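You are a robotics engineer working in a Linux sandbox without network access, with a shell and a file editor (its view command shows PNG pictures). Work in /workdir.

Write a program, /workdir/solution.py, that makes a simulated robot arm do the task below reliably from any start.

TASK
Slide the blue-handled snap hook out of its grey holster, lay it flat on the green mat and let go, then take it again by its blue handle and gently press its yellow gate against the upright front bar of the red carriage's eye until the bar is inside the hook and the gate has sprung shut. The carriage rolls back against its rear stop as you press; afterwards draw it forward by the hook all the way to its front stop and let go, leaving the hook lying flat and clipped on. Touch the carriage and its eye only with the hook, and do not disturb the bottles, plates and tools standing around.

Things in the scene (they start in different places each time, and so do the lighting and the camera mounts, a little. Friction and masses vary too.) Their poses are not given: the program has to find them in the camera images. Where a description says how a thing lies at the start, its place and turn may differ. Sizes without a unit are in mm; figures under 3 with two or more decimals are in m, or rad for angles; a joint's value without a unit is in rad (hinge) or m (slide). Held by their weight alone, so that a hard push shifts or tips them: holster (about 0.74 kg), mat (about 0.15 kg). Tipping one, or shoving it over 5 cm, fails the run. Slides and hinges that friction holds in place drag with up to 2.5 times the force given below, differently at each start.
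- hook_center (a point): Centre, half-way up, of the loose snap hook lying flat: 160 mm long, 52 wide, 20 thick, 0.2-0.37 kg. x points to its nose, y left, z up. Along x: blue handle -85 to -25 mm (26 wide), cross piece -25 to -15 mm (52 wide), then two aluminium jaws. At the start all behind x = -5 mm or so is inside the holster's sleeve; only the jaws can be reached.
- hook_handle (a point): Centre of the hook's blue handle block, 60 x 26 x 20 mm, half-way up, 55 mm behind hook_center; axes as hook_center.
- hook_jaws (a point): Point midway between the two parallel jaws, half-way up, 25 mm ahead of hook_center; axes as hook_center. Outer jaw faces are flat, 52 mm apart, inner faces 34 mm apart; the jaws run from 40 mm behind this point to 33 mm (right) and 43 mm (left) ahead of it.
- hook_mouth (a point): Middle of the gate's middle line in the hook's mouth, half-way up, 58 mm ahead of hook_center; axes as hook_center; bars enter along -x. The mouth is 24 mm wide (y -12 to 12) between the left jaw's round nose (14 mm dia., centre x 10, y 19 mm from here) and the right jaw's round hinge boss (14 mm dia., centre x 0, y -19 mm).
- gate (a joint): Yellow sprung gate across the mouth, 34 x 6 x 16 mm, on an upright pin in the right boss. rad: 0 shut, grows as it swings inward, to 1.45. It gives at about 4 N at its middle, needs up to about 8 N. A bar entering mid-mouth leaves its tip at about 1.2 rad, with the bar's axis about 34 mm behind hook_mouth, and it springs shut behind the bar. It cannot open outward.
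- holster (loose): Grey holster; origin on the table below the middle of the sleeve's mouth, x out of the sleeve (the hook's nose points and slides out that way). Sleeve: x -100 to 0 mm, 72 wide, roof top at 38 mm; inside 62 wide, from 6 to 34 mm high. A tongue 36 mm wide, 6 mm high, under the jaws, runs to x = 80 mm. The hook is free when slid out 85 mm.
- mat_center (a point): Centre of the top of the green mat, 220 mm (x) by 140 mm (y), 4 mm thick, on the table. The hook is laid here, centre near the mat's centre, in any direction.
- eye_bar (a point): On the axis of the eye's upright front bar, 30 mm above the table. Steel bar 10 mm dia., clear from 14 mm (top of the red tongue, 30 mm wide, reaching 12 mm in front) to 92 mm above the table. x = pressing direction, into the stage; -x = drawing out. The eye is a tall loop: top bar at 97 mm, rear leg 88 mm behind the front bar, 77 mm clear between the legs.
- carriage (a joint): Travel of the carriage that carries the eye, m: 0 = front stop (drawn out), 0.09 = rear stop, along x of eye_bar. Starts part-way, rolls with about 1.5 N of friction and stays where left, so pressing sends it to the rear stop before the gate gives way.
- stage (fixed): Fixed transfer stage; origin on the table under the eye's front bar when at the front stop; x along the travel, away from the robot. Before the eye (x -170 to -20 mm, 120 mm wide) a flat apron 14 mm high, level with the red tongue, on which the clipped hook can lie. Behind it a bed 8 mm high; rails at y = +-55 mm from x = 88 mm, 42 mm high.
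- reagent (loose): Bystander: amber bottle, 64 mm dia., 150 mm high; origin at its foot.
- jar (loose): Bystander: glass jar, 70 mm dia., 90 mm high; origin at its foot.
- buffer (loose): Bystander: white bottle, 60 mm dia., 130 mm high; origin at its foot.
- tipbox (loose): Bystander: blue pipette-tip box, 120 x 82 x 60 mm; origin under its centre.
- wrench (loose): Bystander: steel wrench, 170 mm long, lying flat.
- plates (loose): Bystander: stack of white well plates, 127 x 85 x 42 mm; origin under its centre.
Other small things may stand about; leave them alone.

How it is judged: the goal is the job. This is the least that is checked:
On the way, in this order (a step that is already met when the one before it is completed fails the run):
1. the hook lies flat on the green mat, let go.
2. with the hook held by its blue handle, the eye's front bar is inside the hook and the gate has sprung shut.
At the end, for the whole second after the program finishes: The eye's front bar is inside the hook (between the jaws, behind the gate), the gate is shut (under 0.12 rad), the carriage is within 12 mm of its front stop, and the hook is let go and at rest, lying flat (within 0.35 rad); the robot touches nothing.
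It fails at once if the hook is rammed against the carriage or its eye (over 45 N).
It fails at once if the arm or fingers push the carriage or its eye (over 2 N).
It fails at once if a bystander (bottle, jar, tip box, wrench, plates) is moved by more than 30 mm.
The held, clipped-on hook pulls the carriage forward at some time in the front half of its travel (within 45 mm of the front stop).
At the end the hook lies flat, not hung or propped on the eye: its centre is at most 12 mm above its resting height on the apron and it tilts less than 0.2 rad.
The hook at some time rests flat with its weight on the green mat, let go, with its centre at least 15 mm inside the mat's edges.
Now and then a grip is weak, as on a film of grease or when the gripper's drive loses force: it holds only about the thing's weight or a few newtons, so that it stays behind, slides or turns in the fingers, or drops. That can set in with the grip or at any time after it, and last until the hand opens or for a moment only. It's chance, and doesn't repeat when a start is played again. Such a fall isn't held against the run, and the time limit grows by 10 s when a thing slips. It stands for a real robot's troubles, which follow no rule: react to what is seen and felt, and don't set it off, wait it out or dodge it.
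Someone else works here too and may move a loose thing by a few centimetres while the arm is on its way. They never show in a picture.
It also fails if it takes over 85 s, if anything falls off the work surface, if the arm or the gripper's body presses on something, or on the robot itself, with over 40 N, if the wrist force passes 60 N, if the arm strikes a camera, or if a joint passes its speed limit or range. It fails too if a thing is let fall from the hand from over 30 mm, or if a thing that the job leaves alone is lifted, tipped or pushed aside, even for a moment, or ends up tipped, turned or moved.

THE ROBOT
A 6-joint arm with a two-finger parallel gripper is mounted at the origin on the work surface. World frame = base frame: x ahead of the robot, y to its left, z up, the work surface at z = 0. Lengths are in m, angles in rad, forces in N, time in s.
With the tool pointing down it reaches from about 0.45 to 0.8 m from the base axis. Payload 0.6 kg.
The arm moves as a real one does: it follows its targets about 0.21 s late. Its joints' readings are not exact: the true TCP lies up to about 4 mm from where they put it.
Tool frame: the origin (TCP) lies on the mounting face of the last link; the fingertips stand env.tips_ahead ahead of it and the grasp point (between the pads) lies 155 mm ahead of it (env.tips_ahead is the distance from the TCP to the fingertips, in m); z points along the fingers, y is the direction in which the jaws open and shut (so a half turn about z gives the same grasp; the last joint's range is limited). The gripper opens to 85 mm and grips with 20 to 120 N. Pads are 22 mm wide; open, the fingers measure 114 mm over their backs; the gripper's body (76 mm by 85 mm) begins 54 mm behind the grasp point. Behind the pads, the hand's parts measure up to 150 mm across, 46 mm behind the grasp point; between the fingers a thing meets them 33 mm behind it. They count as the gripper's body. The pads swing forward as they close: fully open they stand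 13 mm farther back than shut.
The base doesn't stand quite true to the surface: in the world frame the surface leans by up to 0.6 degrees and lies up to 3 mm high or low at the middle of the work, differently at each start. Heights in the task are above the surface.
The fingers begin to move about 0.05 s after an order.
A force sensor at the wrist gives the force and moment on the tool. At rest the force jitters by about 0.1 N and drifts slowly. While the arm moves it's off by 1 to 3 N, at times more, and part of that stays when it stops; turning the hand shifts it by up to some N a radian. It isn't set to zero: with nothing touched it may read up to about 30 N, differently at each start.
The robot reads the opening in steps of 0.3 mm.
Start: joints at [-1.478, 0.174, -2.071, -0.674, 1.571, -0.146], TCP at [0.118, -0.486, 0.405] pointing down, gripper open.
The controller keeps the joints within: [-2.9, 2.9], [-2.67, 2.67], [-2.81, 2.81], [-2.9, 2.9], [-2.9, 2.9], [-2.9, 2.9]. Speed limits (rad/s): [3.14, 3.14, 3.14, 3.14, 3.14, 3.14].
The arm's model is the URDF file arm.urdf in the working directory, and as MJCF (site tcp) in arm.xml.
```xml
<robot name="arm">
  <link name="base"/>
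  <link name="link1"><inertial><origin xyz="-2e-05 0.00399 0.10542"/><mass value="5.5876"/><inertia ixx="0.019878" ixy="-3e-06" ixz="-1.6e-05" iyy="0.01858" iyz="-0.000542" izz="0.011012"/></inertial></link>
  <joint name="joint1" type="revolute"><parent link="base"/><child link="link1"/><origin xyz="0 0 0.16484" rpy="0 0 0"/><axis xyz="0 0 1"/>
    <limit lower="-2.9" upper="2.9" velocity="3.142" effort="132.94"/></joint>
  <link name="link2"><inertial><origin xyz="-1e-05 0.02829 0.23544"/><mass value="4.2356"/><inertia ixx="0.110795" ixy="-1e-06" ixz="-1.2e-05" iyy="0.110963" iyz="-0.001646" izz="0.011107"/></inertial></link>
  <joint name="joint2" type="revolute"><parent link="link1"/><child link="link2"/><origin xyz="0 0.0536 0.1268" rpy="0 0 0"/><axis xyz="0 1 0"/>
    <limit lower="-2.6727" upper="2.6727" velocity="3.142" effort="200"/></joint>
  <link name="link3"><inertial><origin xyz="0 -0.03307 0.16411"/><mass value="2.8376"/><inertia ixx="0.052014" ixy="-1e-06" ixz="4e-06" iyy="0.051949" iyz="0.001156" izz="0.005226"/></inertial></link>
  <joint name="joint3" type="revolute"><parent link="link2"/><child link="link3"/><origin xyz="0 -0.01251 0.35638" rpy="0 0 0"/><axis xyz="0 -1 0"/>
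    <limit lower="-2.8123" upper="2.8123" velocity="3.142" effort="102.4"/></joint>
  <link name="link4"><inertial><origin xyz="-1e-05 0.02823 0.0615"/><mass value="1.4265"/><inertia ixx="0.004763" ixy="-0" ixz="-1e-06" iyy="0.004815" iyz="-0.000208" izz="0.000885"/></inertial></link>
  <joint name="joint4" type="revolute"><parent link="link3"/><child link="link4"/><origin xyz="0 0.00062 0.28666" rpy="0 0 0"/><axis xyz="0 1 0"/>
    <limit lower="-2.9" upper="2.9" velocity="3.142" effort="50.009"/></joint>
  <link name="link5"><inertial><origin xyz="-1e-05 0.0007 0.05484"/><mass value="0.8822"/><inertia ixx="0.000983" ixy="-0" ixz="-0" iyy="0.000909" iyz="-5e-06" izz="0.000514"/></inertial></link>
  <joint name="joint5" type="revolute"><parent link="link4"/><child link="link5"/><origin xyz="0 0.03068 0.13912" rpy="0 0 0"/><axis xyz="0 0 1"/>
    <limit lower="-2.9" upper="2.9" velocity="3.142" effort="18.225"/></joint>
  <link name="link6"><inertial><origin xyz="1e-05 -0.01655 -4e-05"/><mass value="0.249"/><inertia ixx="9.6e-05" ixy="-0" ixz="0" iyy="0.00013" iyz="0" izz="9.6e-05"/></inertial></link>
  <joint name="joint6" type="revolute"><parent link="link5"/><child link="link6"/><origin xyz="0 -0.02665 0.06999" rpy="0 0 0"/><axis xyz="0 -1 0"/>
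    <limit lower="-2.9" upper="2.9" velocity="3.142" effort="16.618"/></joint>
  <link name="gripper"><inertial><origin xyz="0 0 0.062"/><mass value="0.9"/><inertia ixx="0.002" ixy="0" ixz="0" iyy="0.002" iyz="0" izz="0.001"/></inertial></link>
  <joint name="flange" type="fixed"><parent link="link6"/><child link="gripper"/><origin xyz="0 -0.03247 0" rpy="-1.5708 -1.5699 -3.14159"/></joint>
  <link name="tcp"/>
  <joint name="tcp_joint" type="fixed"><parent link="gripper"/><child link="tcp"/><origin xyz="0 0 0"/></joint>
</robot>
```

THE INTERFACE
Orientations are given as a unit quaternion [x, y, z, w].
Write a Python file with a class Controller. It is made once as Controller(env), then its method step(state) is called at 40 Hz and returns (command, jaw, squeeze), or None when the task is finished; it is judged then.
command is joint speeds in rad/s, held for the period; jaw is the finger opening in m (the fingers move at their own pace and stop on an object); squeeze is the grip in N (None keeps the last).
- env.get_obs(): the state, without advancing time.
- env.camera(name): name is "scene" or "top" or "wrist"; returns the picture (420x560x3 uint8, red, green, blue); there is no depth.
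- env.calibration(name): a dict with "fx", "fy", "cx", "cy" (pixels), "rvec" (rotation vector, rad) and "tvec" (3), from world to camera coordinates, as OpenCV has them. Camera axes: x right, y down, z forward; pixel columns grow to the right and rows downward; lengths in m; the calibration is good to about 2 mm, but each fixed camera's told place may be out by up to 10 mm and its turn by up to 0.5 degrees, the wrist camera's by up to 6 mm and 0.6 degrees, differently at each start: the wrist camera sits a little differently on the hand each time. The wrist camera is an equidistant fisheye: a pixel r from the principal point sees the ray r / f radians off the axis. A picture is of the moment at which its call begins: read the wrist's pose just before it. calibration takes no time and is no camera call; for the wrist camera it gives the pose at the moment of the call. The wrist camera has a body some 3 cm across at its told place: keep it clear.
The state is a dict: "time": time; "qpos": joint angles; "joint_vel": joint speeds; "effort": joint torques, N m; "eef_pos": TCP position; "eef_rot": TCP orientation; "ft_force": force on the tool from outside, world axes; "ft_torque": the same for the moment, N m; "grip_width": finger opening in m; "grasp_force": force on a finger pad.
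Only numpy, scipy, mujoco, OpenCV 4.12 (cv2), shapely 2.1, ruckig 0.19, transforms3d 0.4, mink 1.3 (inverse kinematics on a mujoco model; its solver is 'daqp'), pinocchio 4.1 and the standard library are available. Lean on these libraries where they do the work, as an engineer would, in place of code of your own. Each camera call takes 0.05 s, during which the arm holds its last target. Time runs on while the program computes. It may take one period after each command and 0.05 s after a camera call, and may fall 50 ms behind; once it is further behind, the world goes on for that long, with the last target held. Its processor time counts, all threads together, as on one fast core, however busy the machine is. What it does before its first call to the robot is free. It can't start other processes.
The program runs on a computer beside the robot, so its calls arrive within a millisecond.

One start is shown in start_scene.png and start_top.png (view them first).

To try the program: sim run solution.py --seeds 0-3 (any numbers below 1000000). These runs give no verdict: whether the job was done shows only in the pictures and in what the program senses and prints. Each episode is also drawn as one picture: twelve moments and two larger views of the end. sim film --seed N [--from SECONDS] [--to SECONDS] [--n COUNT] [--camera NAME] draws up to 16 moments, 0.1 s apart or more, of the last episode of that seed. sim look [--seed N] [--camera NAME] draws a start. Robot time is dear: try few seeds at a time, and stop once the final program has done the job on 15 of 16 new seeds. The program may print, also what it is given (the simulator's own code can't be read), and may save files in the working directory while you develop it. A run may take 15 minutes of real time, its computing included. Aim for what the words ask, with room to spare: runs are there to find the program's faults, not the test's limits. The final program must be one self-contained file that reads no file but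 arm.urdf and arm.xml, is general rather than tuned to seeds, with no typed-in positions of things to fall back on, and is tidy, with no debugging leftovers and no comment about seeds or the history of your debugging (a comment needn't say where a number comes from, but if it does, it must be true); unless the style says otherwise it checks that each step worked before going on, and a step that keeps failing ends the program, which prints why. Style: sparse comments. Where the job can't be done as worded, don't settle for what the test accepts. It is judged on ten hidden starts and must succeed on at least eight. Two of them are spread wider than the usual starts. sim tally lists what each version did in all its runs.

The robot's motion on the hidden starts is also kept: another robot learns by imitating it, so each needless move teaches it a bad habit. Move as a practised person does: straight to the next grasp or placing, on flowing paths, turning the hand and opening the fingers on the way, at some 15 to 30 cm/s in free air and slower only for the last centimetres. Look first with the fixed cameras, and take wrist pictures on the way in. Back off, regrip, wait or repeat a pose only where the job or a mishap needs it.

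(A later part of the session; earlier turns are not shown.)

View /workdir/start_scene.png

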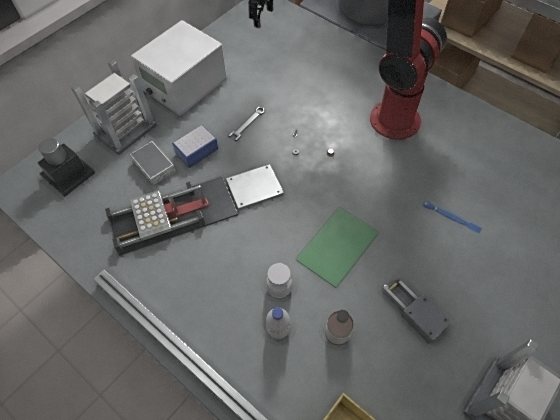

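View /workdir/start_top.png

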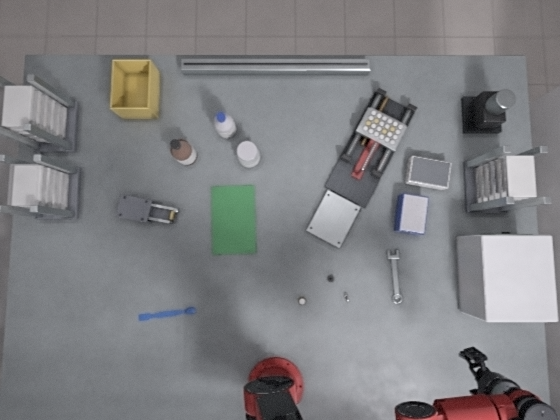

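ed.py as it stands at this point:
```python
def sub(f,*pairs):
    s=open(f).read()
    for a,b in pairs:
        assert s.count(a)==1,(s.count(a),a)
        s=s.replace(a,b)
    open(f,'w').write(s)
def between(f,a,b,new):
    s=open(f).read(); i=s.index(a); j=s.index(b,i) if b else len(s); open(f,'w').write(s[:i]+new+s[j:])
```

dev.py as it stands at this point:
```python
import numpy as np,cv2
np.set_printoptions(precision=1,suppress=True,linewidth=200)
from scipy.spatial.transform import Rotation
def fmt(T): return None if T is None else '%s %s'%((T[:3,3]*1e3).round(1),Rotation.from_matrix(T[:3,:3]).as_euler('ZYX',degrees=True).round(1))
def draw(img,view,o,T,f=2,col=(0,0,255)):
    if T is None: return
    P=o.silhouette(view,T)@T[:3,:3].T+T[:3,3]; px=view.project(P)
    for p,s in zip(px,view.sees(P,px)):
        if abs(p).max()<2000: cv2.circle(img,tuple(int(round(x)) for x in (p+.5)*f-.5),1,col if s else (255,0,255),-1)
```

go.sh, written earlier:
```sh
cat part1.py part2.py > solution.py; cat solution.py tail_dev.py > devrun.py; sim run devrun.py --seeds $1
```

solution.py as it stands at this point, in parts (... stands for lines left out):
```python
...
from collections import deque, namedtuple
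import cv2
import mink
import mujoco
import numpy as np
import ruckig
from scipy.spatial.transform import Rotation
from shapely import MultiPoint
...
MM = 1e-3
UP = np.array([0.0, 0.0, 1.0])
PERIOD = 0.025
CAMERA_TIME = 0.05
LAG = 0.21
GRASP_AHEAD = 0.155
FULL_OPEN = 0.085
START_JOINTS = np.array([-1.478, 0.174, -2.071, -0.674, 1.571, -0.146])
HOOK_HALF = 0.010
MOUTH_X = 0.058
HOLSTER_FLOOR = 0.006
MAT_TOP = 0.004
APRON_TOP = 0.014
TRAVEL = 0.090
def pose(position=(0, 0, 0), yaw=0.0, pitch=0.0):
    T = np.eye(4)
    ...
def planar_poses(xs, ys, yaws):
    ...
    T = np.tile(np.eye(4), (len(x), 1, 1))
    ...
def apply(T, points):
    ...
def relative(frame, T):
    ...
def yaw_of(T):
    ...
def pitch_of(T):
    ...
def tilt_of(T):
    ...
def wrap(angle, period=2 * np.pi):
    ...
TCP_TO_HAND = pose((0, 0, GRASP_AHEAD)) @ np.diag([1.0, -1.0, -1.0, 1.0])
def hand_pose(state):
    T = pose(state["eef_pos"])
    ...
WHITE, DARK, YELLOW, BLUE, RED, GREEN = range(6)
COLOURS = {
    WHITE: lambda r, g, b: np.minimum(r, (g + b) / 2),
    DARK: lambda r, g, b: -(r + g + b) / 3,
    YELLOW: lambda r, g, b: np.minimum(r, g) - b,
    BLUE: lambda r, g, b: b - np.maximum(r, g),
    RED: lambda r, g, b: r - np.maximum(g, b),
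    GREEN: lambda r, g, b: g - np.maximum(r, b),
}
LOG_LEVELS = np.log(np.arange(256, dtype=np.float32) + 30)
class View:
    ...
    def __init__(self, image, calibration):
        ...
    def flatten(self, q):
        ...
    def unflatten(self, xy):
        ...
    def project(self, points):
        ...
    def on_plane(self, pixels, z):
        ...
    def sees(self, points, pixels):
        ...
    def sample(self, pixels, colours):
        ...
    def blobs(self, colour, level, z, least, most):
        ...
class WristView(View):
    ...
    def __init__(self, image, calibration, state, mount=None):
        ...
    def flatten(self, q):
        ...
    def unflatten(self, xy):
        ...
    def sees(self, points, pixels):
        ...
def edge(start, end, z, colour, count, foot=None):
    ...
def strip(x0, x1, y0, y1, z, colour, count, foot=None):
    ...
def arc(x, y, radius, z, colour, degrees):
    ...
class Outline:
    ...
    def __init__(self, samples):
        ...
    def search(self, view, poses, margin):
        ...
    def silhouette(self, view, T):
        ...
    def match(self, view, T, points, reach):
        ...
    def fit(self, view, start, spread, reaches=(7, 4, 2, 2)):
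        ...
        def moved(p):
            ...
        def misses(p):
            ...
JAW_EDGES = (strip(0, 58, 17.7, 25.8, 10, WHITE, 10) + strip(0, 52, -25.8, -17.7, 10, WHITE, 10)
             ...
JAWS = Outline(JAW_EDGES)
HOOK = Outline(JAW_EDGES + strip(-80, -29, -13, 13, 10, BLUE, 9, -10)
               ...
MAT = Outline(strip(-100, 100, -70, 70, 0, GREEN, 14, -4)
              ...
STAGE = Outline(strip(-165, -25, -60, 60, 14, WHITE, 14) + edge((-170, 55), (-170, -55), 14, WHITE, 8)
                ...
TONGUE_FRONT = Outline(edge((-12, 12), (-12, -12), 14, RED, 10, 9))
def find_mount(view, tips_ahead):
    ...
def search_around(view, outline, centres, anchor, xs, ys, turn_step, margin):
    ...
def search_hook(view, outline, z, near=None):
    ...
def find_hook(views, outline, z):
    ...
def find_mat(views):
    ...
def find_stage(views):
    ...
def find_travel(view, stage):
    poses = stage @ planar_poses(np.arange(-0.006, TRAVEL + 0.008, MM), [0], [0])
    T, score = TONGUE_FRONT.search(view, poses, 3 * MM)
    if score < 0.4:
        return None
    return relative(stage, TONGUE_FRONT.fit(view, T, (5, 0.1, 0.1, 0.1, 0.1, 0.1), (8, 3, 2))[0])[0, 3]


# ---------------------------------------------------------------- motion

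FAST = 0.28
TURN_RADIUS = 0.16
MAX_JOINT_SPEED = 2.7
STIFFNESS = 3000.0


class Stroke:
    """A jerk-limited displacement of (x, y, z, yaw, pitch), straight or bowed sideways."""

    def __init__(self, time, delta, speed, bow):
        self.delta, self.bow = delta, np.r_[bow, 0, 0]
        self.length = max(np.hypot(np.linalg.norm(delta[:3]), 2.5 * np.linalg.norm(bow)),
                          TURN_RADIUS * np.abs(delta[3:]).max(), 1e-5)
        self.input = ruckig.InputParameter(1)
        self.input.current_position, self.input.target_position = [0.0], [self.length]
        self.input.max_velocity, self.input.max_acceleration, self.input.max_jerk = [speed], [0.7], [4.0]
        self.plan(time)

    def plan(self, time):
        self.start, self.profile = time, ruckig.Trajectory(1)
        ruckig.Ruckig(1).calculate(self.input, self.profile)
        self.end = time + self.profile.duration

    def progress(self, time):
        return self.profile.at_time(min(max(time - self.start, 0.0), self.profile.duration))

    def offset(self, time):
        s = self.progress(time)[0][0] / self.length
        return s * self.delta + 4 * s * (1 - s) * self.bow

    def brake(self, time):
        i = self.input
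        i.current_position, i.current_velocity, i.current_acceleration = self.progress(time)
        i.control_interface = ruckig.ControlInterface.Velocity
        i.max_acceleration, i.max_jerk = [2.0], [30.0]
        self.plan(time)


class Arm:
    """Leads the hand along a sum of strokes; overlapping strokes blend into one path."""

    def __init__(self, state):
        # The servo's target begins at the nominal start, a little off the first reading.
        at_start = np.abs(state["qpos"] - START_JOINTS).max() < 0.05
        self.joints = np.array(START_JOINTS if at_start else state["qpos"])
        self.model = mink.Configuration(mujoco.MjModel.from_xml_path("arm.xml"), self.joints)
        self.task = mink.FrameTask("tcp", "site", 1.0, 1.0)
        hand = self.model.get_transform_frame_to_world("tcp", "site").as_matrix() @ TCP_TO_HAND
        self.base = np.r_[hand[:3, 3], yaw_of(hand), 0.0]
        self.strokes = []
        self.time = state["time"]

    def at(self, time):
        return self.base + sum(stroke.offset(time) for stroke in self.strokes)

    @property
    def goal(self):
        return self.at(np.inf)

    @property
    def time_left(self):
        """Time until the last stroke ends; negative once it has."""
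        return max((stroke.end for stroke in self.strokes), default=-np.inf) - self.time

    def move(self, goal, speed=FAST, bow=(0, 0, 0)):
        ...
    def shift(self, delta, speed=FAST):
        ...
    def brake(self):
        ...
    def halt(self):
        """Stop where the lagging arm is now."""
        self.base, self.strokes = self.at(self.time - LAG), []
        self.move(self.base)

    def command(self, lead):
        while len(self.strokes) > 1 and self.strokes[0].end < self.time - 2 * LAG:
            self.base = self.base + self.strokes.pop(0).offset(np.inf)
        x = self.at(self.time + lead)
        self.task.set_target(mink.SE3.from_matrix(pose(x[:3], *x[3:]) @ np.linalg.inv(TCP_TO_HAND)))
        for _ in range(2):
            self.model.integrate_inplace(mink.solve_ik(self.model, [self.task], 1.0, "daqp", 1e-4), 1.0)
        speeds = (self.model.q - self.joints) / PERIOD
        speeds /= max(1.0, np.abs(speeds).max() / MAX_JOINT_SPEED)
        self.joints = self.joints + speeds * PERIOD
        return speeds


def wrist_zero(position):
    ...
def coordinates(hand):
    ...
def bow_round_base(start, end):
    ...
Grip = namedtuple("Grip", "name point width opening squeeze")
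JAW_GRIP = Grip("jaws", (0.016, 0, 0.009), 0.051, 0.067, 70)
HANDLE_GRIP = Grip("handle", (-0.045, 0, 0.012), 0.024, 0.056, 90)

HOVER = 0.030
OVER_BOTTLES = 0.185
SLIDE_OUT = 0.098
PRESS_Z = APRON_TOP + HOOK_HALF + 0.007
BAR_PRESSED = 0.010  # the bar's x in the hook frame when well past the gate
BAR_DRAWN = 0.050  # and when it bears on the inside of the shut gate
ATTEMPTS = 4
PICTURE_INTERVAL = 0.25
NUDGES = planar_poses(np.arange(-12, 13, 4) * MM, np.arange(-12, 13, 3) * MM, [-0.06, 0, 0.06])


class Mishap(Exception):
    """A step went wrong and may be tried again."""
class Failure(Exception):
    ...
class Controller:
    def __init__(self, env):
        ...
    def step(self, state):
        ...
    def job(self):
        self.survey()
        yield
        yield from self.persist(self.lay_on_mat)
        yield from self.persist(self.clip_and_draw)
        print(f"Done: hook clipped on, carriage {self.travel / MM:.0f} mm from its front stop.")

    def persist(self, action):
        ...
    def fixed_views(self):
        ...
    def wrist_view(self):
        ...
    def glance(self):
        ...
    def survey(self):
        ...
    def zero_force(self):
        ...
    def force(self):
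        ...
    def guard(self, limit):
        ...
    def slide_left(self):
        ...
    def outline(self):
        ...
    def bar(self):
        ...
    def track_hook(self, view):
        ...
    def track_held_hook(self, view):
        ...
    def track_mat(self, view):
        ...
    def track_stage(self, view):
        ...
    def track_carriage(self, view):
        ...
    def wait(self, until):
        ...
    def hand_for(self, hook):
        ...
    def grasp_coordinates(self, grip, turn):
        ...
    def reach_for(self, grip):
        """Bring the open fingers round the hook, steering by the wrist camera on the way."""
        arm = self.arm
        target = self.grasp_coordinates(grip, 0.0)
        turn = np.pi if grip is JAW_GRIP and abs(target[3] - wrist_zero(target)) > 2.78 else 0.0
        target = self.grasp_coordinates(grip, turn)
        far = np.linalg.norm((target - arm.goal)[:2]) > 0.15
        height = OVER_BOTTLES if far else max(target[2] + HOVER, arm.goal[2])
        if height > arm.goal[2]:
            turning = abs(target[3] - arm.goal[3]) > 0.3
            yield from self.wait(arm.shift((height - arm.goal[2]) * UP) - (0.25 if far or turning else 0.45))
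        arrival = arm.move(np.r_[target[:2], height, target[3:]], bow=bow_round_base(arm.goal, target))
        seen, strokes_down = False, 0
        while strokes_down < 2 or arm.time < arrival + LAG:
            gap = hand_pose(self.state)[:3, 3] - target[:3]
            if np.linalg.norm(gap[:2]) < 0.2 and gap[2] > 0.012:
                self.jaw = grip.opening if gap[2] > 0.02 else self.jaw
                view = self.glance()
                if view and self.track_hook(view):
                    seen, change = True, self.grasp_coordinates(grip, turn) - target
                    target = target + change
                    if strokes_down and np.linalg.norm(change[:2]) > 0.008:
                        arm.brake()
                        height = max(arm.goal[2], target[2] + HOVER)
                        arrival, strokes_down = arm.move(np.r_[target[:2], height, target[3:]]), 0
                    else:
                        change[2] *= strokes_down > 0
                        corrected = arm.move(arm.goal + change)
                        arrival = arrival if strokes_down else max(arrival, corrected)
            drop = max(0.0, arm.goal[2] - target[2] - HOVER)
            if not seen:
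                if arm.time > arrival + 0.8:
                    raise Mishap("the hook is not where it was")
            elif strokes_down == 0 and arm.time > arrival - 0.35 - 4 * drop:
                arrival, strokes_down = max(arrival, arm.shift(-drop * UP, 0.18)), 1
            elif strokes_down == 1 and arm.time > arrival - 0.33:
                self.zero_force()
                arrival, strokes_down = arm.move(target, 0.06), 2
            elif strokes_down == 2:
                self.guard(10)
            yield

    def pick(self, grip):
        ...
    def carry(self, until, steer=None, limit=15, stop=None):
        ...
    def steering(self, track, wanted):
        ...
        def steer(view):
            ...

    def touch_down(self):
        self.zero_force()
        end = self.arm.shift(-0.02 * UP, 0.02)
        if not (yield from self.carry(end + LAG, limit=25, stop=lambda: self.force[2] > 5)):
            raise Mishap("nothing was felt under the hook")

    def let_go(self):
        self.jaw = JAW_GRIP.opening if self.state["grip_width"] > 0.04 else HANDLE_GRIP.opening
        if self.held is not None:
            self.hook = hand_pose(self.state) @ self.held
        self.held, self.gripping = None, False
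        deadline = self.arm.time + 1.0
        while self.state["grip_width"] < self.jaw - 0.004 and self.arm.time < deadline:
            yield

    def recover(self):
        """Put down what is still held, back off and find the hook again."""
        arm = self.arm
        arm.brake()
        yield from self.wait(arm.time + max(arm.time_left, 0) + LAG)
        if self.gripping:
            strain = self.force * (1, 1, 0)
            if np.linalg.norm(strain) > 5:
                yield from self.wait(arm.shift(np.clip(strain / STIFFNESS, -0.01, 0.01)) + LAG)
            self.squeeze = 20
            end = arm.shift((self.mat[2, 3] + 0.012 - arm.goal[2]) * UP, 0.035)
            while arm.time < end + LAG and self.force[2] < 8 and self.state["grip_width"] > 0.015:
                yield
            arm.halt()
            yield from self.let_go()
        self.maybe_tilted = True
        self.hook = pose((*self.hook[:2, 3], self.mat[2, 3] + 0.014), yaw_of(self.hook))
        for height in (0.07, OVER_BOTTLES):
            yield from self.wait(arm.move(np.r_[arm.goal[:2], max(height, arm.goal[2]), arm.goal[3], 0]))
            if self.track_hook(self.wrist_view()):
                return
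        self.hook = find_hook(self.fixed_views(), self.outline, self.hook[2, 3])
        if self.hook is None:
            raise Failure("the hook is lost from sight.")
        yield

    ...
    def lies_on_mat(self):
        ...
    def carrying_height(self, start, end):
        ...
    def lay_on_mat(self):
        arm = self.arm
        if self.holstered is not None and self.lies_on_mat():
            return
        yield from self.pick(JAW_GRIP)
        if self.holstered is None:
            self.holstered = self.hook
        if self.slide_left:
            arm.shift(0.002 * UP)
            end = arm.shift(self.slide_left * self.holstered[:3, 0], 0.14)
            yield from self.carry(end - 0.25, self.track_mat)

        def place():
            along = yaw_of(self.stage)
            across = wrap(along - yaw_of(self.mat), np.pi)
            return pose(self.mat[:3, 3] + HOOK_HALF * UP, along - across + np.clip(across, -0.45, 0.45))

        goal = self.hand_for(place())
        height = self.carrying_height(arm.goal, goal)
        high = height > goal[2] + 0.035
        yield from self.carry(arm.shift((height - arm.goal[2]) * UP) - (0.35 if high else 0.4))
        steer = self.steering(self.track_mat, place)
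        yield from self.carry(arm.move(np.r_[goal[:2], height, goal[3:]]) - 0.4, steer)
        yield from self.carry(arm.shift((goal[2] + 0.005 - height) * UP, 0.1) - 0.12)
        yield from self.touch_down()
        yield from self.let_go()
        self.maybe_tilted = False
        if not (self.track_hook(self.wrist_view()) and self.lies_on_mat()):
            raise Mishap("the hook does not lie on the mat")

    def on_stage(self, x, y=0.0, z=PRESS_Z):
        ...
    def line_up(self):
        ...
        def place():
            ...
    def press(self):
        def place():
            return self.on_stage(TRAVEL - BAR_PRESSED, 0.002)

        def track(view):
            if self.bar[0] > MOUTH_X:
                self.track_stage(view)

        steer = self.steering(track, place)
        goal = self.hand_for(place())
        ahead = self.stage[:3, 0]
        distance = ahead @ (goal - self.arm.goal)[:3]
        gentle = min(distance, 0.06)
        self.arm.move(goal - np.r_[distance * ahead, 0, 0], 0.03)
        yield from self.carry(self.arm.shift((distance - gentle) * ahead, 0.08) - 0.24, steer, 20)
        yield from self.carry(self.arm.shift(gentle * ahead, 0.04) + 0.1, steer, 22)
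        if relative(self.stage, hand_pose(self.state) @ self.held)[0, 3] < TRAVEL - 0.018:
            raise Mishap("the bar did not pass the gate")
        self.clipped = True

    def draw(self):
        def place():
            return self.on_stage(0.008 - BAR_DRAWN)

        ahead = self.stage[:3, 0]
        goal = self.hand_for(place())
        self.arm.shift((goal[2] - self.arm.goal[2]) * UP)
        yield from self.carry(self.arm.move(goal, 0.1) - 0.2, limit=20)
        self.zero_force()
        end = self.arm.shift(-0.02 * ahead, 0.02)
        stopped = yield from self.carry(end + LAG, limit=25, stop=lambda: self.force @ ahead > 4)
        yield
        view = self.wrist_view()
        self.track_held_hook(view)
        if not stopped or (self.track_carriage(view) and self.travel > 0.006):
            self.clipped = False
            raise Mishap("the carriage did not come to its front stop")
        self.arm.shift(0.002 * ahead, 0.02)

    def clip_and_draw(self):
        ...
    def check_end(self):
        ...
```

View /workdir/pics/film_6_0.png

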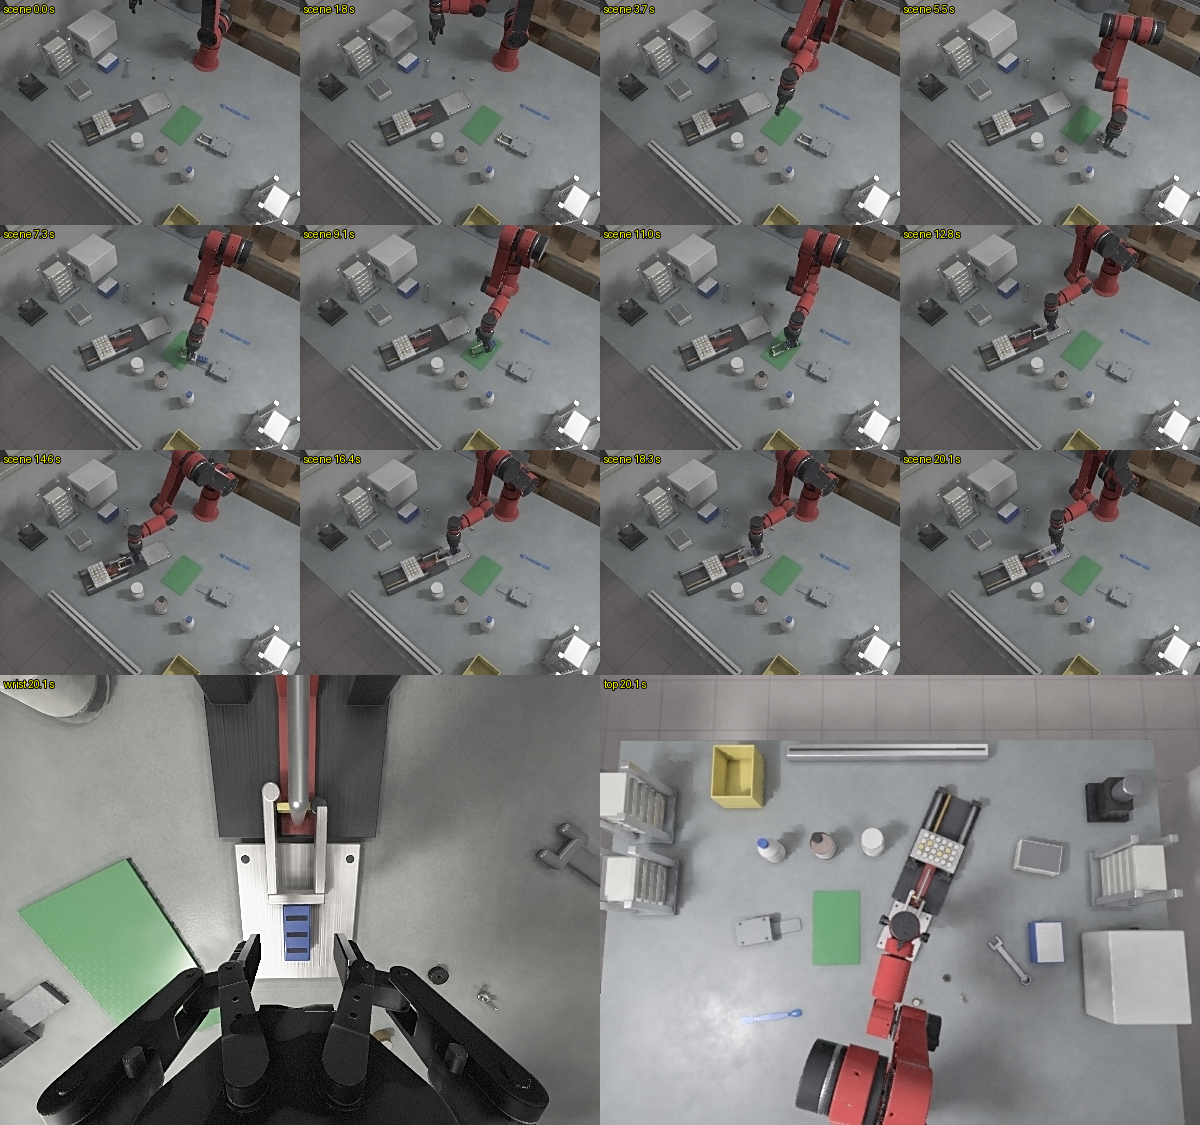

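```bash
cd /workdir; python3 - <<'E'
from ed import *
sub('part2.py',("arm.time < arrival + LAG:\n            gap","arm.time < arrival + LAG / 2:\n            gap"),
('''        self.held, self.gripping = None, False
        deadline''','''        self.held, self.gripping = None, False
        self.arm.shift(rise * UP, 0.2)
        deadline'''),("def let_go(self):",'def let_go(self, rise):\n        """Open and rise; the arm\'s lag leaves the fingers time to get clear."""'),
("            yield from self.let_go()\n","            yield from self.let_go(0)\n"),
("        yield from self.let_go()\n        self.maybe_tilted = False","        yield from self.let_go(HOVER + 0.005)\n        self.maybe_tilted = False"),
("        yield from self.let_go()\n        yield from self.wait(self.arm.shift(0.05 * UP, 0.2))","        yield from self.let_go(0.05)\n        yield from self.wait(self.arm.end)"),
('''        if height > arm.goal[2]:
            turning = abs(target[3] - arm.goal[3]) > 0.3
            yield from self.wait(arm.shift((height - arm.goal[2]) * UP) - (0.25 if far or turning else 0.45))
''','''        arm.shift((height - arm.goal[2]) * UP * (height > arm.goal[2]))
        yield from self.wait(arm.end - (0.25 if far or abs(target[3] - arm.goal[3]) > 0.3 else 0.45))
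'''),
('''    def time_left(self):
        """Time until the last stroke ends; negative once it has."""
        return max((stroke.end for stroke in self.strokes), default=-np.inf) - self.time''','''    def end(self):
        return max([self.time] + [stroke.end for stroke in self.strokes])'''),
("arm.time + max(arm.time_left, 0) + LAG","arm.end + LAG"),
("        self.move(self.base)\n",""),("while len(self.strokes) > 1 and","while self.strokes and"),
('''            if self.bar[0] > MOUTH_X:
                self.track_stage(view)
''','''            overlap = BAR_PUSHED - self.bar[0]
            self.travel = min(TRAVEL, self.travel + max(overlap, 0))
            if overlap < 0.005:
                self.track_stage(view)
'''),
('''BAR_PRESSED = 0.010  # the bar's x in the hook frame when well past the gate
BAR_DRAWN = 0.050  # and when it bears on the inside of the shut gate
''','''# The bar's x in the hook frame: on the shut gate's outside, well past it, on its inside.
BAR_PUSHED, BAR_PRESSED, BAR_DRAWN = 0.066, 0.010, 0.050
'''),
('''        ahead = self.stage[:3, 0]
        goal = self.hand_for(place())
        self.arm.shift''','''        def follow(_):
            self.travel -= max(self.bar[0] - BAR_DRAWN, 0)

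        ahead = self.stage[:3, 0]
        goal = self.hand_for(place())
        self.arm.shift'''),("- 0.2, limit=20)","- 0.2, follow, 20)"),
("self.arm.shift(0.002 * ahead, 0.02)","self.arm.shift(0.003 * ahead, 0.02)"),
("{self.travel / MM:.0f}","{abs(self.travel) / MM:.0f}"))
E
cat > summ.py <<'E'
import sys,pickle,glob,os; from solution import *; from dev import *
fs=[f'data/run_{a}.pkl' for a in sys.argv[1:]] or sorted(glob.glob('data/run_*'),key=os.path.getmtime); ims=[]
for f in fs:
    log,EV,fixed=pickle.load(open(f,'rb')); o={}; ref=None; sl=[]
    for e in EV[1:]:
        v=e['v']
        for n,T,q in e['fits']:
            held=n in('HOOK','JAWS') and (abs(v['opening']-.051)<.003 or v['opening']<.03)
            o.setdefault(n[:4]+('h' if held else ''),[]).append(q)
            if held:
                p=apply(relative(v['hand'],T),(.058,0,0))
                if ref is None: ref=p; sl.append(0)
                sl[-1]=max(sl[-1],np.linalg.norm(p-ref)*1e3)
            elif n in('HOOK','JAWS'): ref=None
    F={}
    for l in log:
        k=[x for x in l[1].split('/') if x not in('carry','wait')]
        if k: F[k[-1][:5]]=max(F.get(k[-1][:5],0),int(np.linalg.norm(l[3])))
    Q=np.array([l[0]['qpos'] for l in log])
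    print(f[9:-4],{k:round(float(min(x)),2) for k,x in o.items()},'slip',np.array(sl),F,'q',abs(Q).max(0).round(2).tolist(),'rmin %.2f'%min(np.hypot(*l[2][:2]) for l in log))
    r=[[e for e in EV if e['ph'].endswith('pick')][0],[e for e in EV if e['ph'].endswith('pick')][-1],EV[-1]]
    im=np.hstack([e['v']['image'][:360,130:430,::-1] for e in r]); cv2.putText(im,f[9:-4],(5,25),0,.8,(0,255,255),2); ims.append(im)
if len(ims)%2: ims.append(ims[0]*0)
cv2.imwrite('m.png',np.vstack([np.hstack(ims[i:i+2]) for i in range(0,len(ims),2)]))
E
mkdir -p old; mv data/run_* old/; sh go.sh 1-6; python3 summ.py
```

View /workdir/m.png

```text
seed 1: ran (22.6 s, 0.25 s of it while the program computed)
  peaks (forces smoothed over 0.04 s; joint_speed as a share of its limit): {'wrist_N': 12.6, 'joint_speed': 0.66}
  printed:
    Done: hook clipped on, carriage 1 mm from its front stop.
    data/run_78.pkl
seed 2: ran (20.67 s, 0.24 s of it while the program computed)
  peaks (forces smoothed over 0.04 s; joint_speed as a share of its limit): {'wrist_N': 11.62, 'joint_speed': 0.69}; upsets: ['mat was moved 19 mm at 3.4 s']
  printed:
    Done: hook clipped on, carriage 1 mm from its front stop.
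    data/run_480.pkl
seed 3: ran (27.73 s, 0.26 s of it while the program computed)
  peaks (forces smoothed over 0.04 s; joint_speed as a share of its limit): {'wrist_N': 12.43, 'joint_speed': 0.64}; upsets: ['mat was moved 25 mm at 2.5 s']
  printed:
    19.6 s: nothing was felt under the hook
    Done: hook clipped on, carriage 1 mm from its front stop.
    data/run_346.pkl
seed 4: ran (22.42 s, 0.28 s of it while the program computed)
  peaks (forces smoothed over 0.04 s; joint_speed as a share of its limit): {'wrist_N': 11.88, 'joint_speed': 0.55}
  printed:
    Done: hook clipped on, carriage 0 mm from its front stop.
    data/run_479.pkl
seed 5: stopped at 45.82 s: the program stopped with an error, or used up its computing time (45.82 s, 0.27 s of it while the program computed)
  peaks (forces smoothed over 0.04 s; joint_speed as a share of its limit): {'wrist_N': 20.8, 'joint_speed': 0.76}
  printed:
    Traceback (most recent call last):
      File "/workdir/devrun.py", line 952, in step
        n='data/run_%d.pkl'%(int(s.fixed[0][0]['image'].sum())%1000); pickle.dump((s.log,_EV,s.fixed),open(n,'wb')); print(n)
                                                                      ~~~~~~~~~~~^^^^^^^^^^^^^^^^^^^^^^^^^^^^^^^^^^
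    OSError: [Errno 27] File too large
    18.9 s: the carriage did not come to its front stop
    27.3 s: the carriage did not come to its front stop
    35.7 s: the carriage did not come to its front stop
    44.0 s: the carriage did not come to its front stop
    Stopped: clip_and_draw failed 4 times.
seed 6: ran (21.02 s, 0.25 s of it while the program computed)
  peaks (forces smoothed over 0.04 s; joint_speed as a share of its limit): {'wrist_N': 13.93, 'joint_speed': 0.73}
  printed:
    Done: hook clipped on, carriage 1 mm from its front stop.
    data/run_819.pkl
seed 1 drawn, picture: /workdir/pics/film_12_1.png
seed 2 drawn, picture: /workdir/pics/film_12_2.png
seed 3 drawn, picture: /workdir/pics/film_12_3.png
seed 4 drawn, picture: /workdir/pics/film_12_4.png
seed 5 drawn, picture: /workdir/pics/film_12_5.png
seed 6 drawn, picture: /workdir/pics/film_12_6.png
6 run
78 {'JAWS': 0.83, 'JAWSh': 0.82, 'MAT': 0.0, 'HOOKh': 0.76, 'HOOK': 0.79, 'STAG': 0.59, 'TONG': 0.8} slip [1.6 1.2] {'': 7, 'reach': 3, 'pick': 5, 'lay_o': 7, 'touch': 8, 'let_g': 14, 'line_': 8, 'press': 8, 'draw': 8, 'clip_': 7} q [1.48, 0.97, 2.81, 2.2, 1.58, 2.43] rmin 0.33
479 {'JAWS': 0.92, 'JAWSh': 0.84, 'MAT': 0.58, 'HOOKh': 0.69, 'HOOK': 0.84, 'STAG': 0.79, 'TONG': 1.0} slip [1. 1.] {'': 6, 'reach': 4, 'pick': 5, 'lay_o': 6, 'touch': 7, 'let_g': 12, 'line_': 7, 'press': 8, 'draw': 9, 'clip_': 7} q [1.48, 1.02, 2.65, 1.88, 1.58, 2.1] rmin 0.38
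346 {'JAWS': 0.84, 'JAWSh': 0.65, 'MAT': 0.82, 'HOOKh': 0.75, 'HOOK': 0.84, 'STAG': 0.39, 'TONG': 0.8} slip [3.5 1.7 0.6] {'': 4, 'reach': 7, 'pick': 6, 'lay_o': 6, 'touch': 6, 'let_g': 17, 'line_': 8, 'press': 11, 'draw': 11, 'recov': 8, 'clip_': 4} q [1.48, 1.0, 2.68, 2.07, 1.58, 1.93] rmin 0.38
480 {'JAWS': 0.91, 'JAWSh': 0.84, 'MAT': 0.0, 'HOOKh': 0.68, 'HOOK': 0.79, 'STAG': 0.59, 'TONG': 1.0} slip [2.6 1.3] {'': 5, 'reach': 2, 'pick': 5, 'lay_o': 5, 'touch': 7, 'let_g': 13, 'line_': 6, 'press': 8, 'draw': 6, 'clip_': 5} q [1.48, 0.93, 2.58, 1.92, 1.58, 2.03] rmin 0.40
819 {'JAWS': 0.87, 'JAWSh': 0.88, 'MAT': 0.0, 'HOOKh': 0.66, 'HOOK': 0.83, 'STAG': 0.61, 'TONG': 0.7} slip [1.7 1.3] {'': 6, 'reach': 3, 'pick': 6, 'lay_o': 8, 'touch': 7, 'let_g': 12, 'line_': 7, 'press': 8, 'draw': 9, 'clip_': 7} q [1.48, 0.99, 2.39, 1.65, 1.58, 2.45] rmin 0.44
Traceback (most recent call last):
  File "/workdir/summ.py", line 4, in <module>
    log,EV,fixed=pickle.load(open(f,'rb')); o={}; ref=None; sl=[]
                 ~~~~~~~~~~~^^^^^^^^^^^^^^
_pickle.UnpicklingError: pickle data was truncated
```

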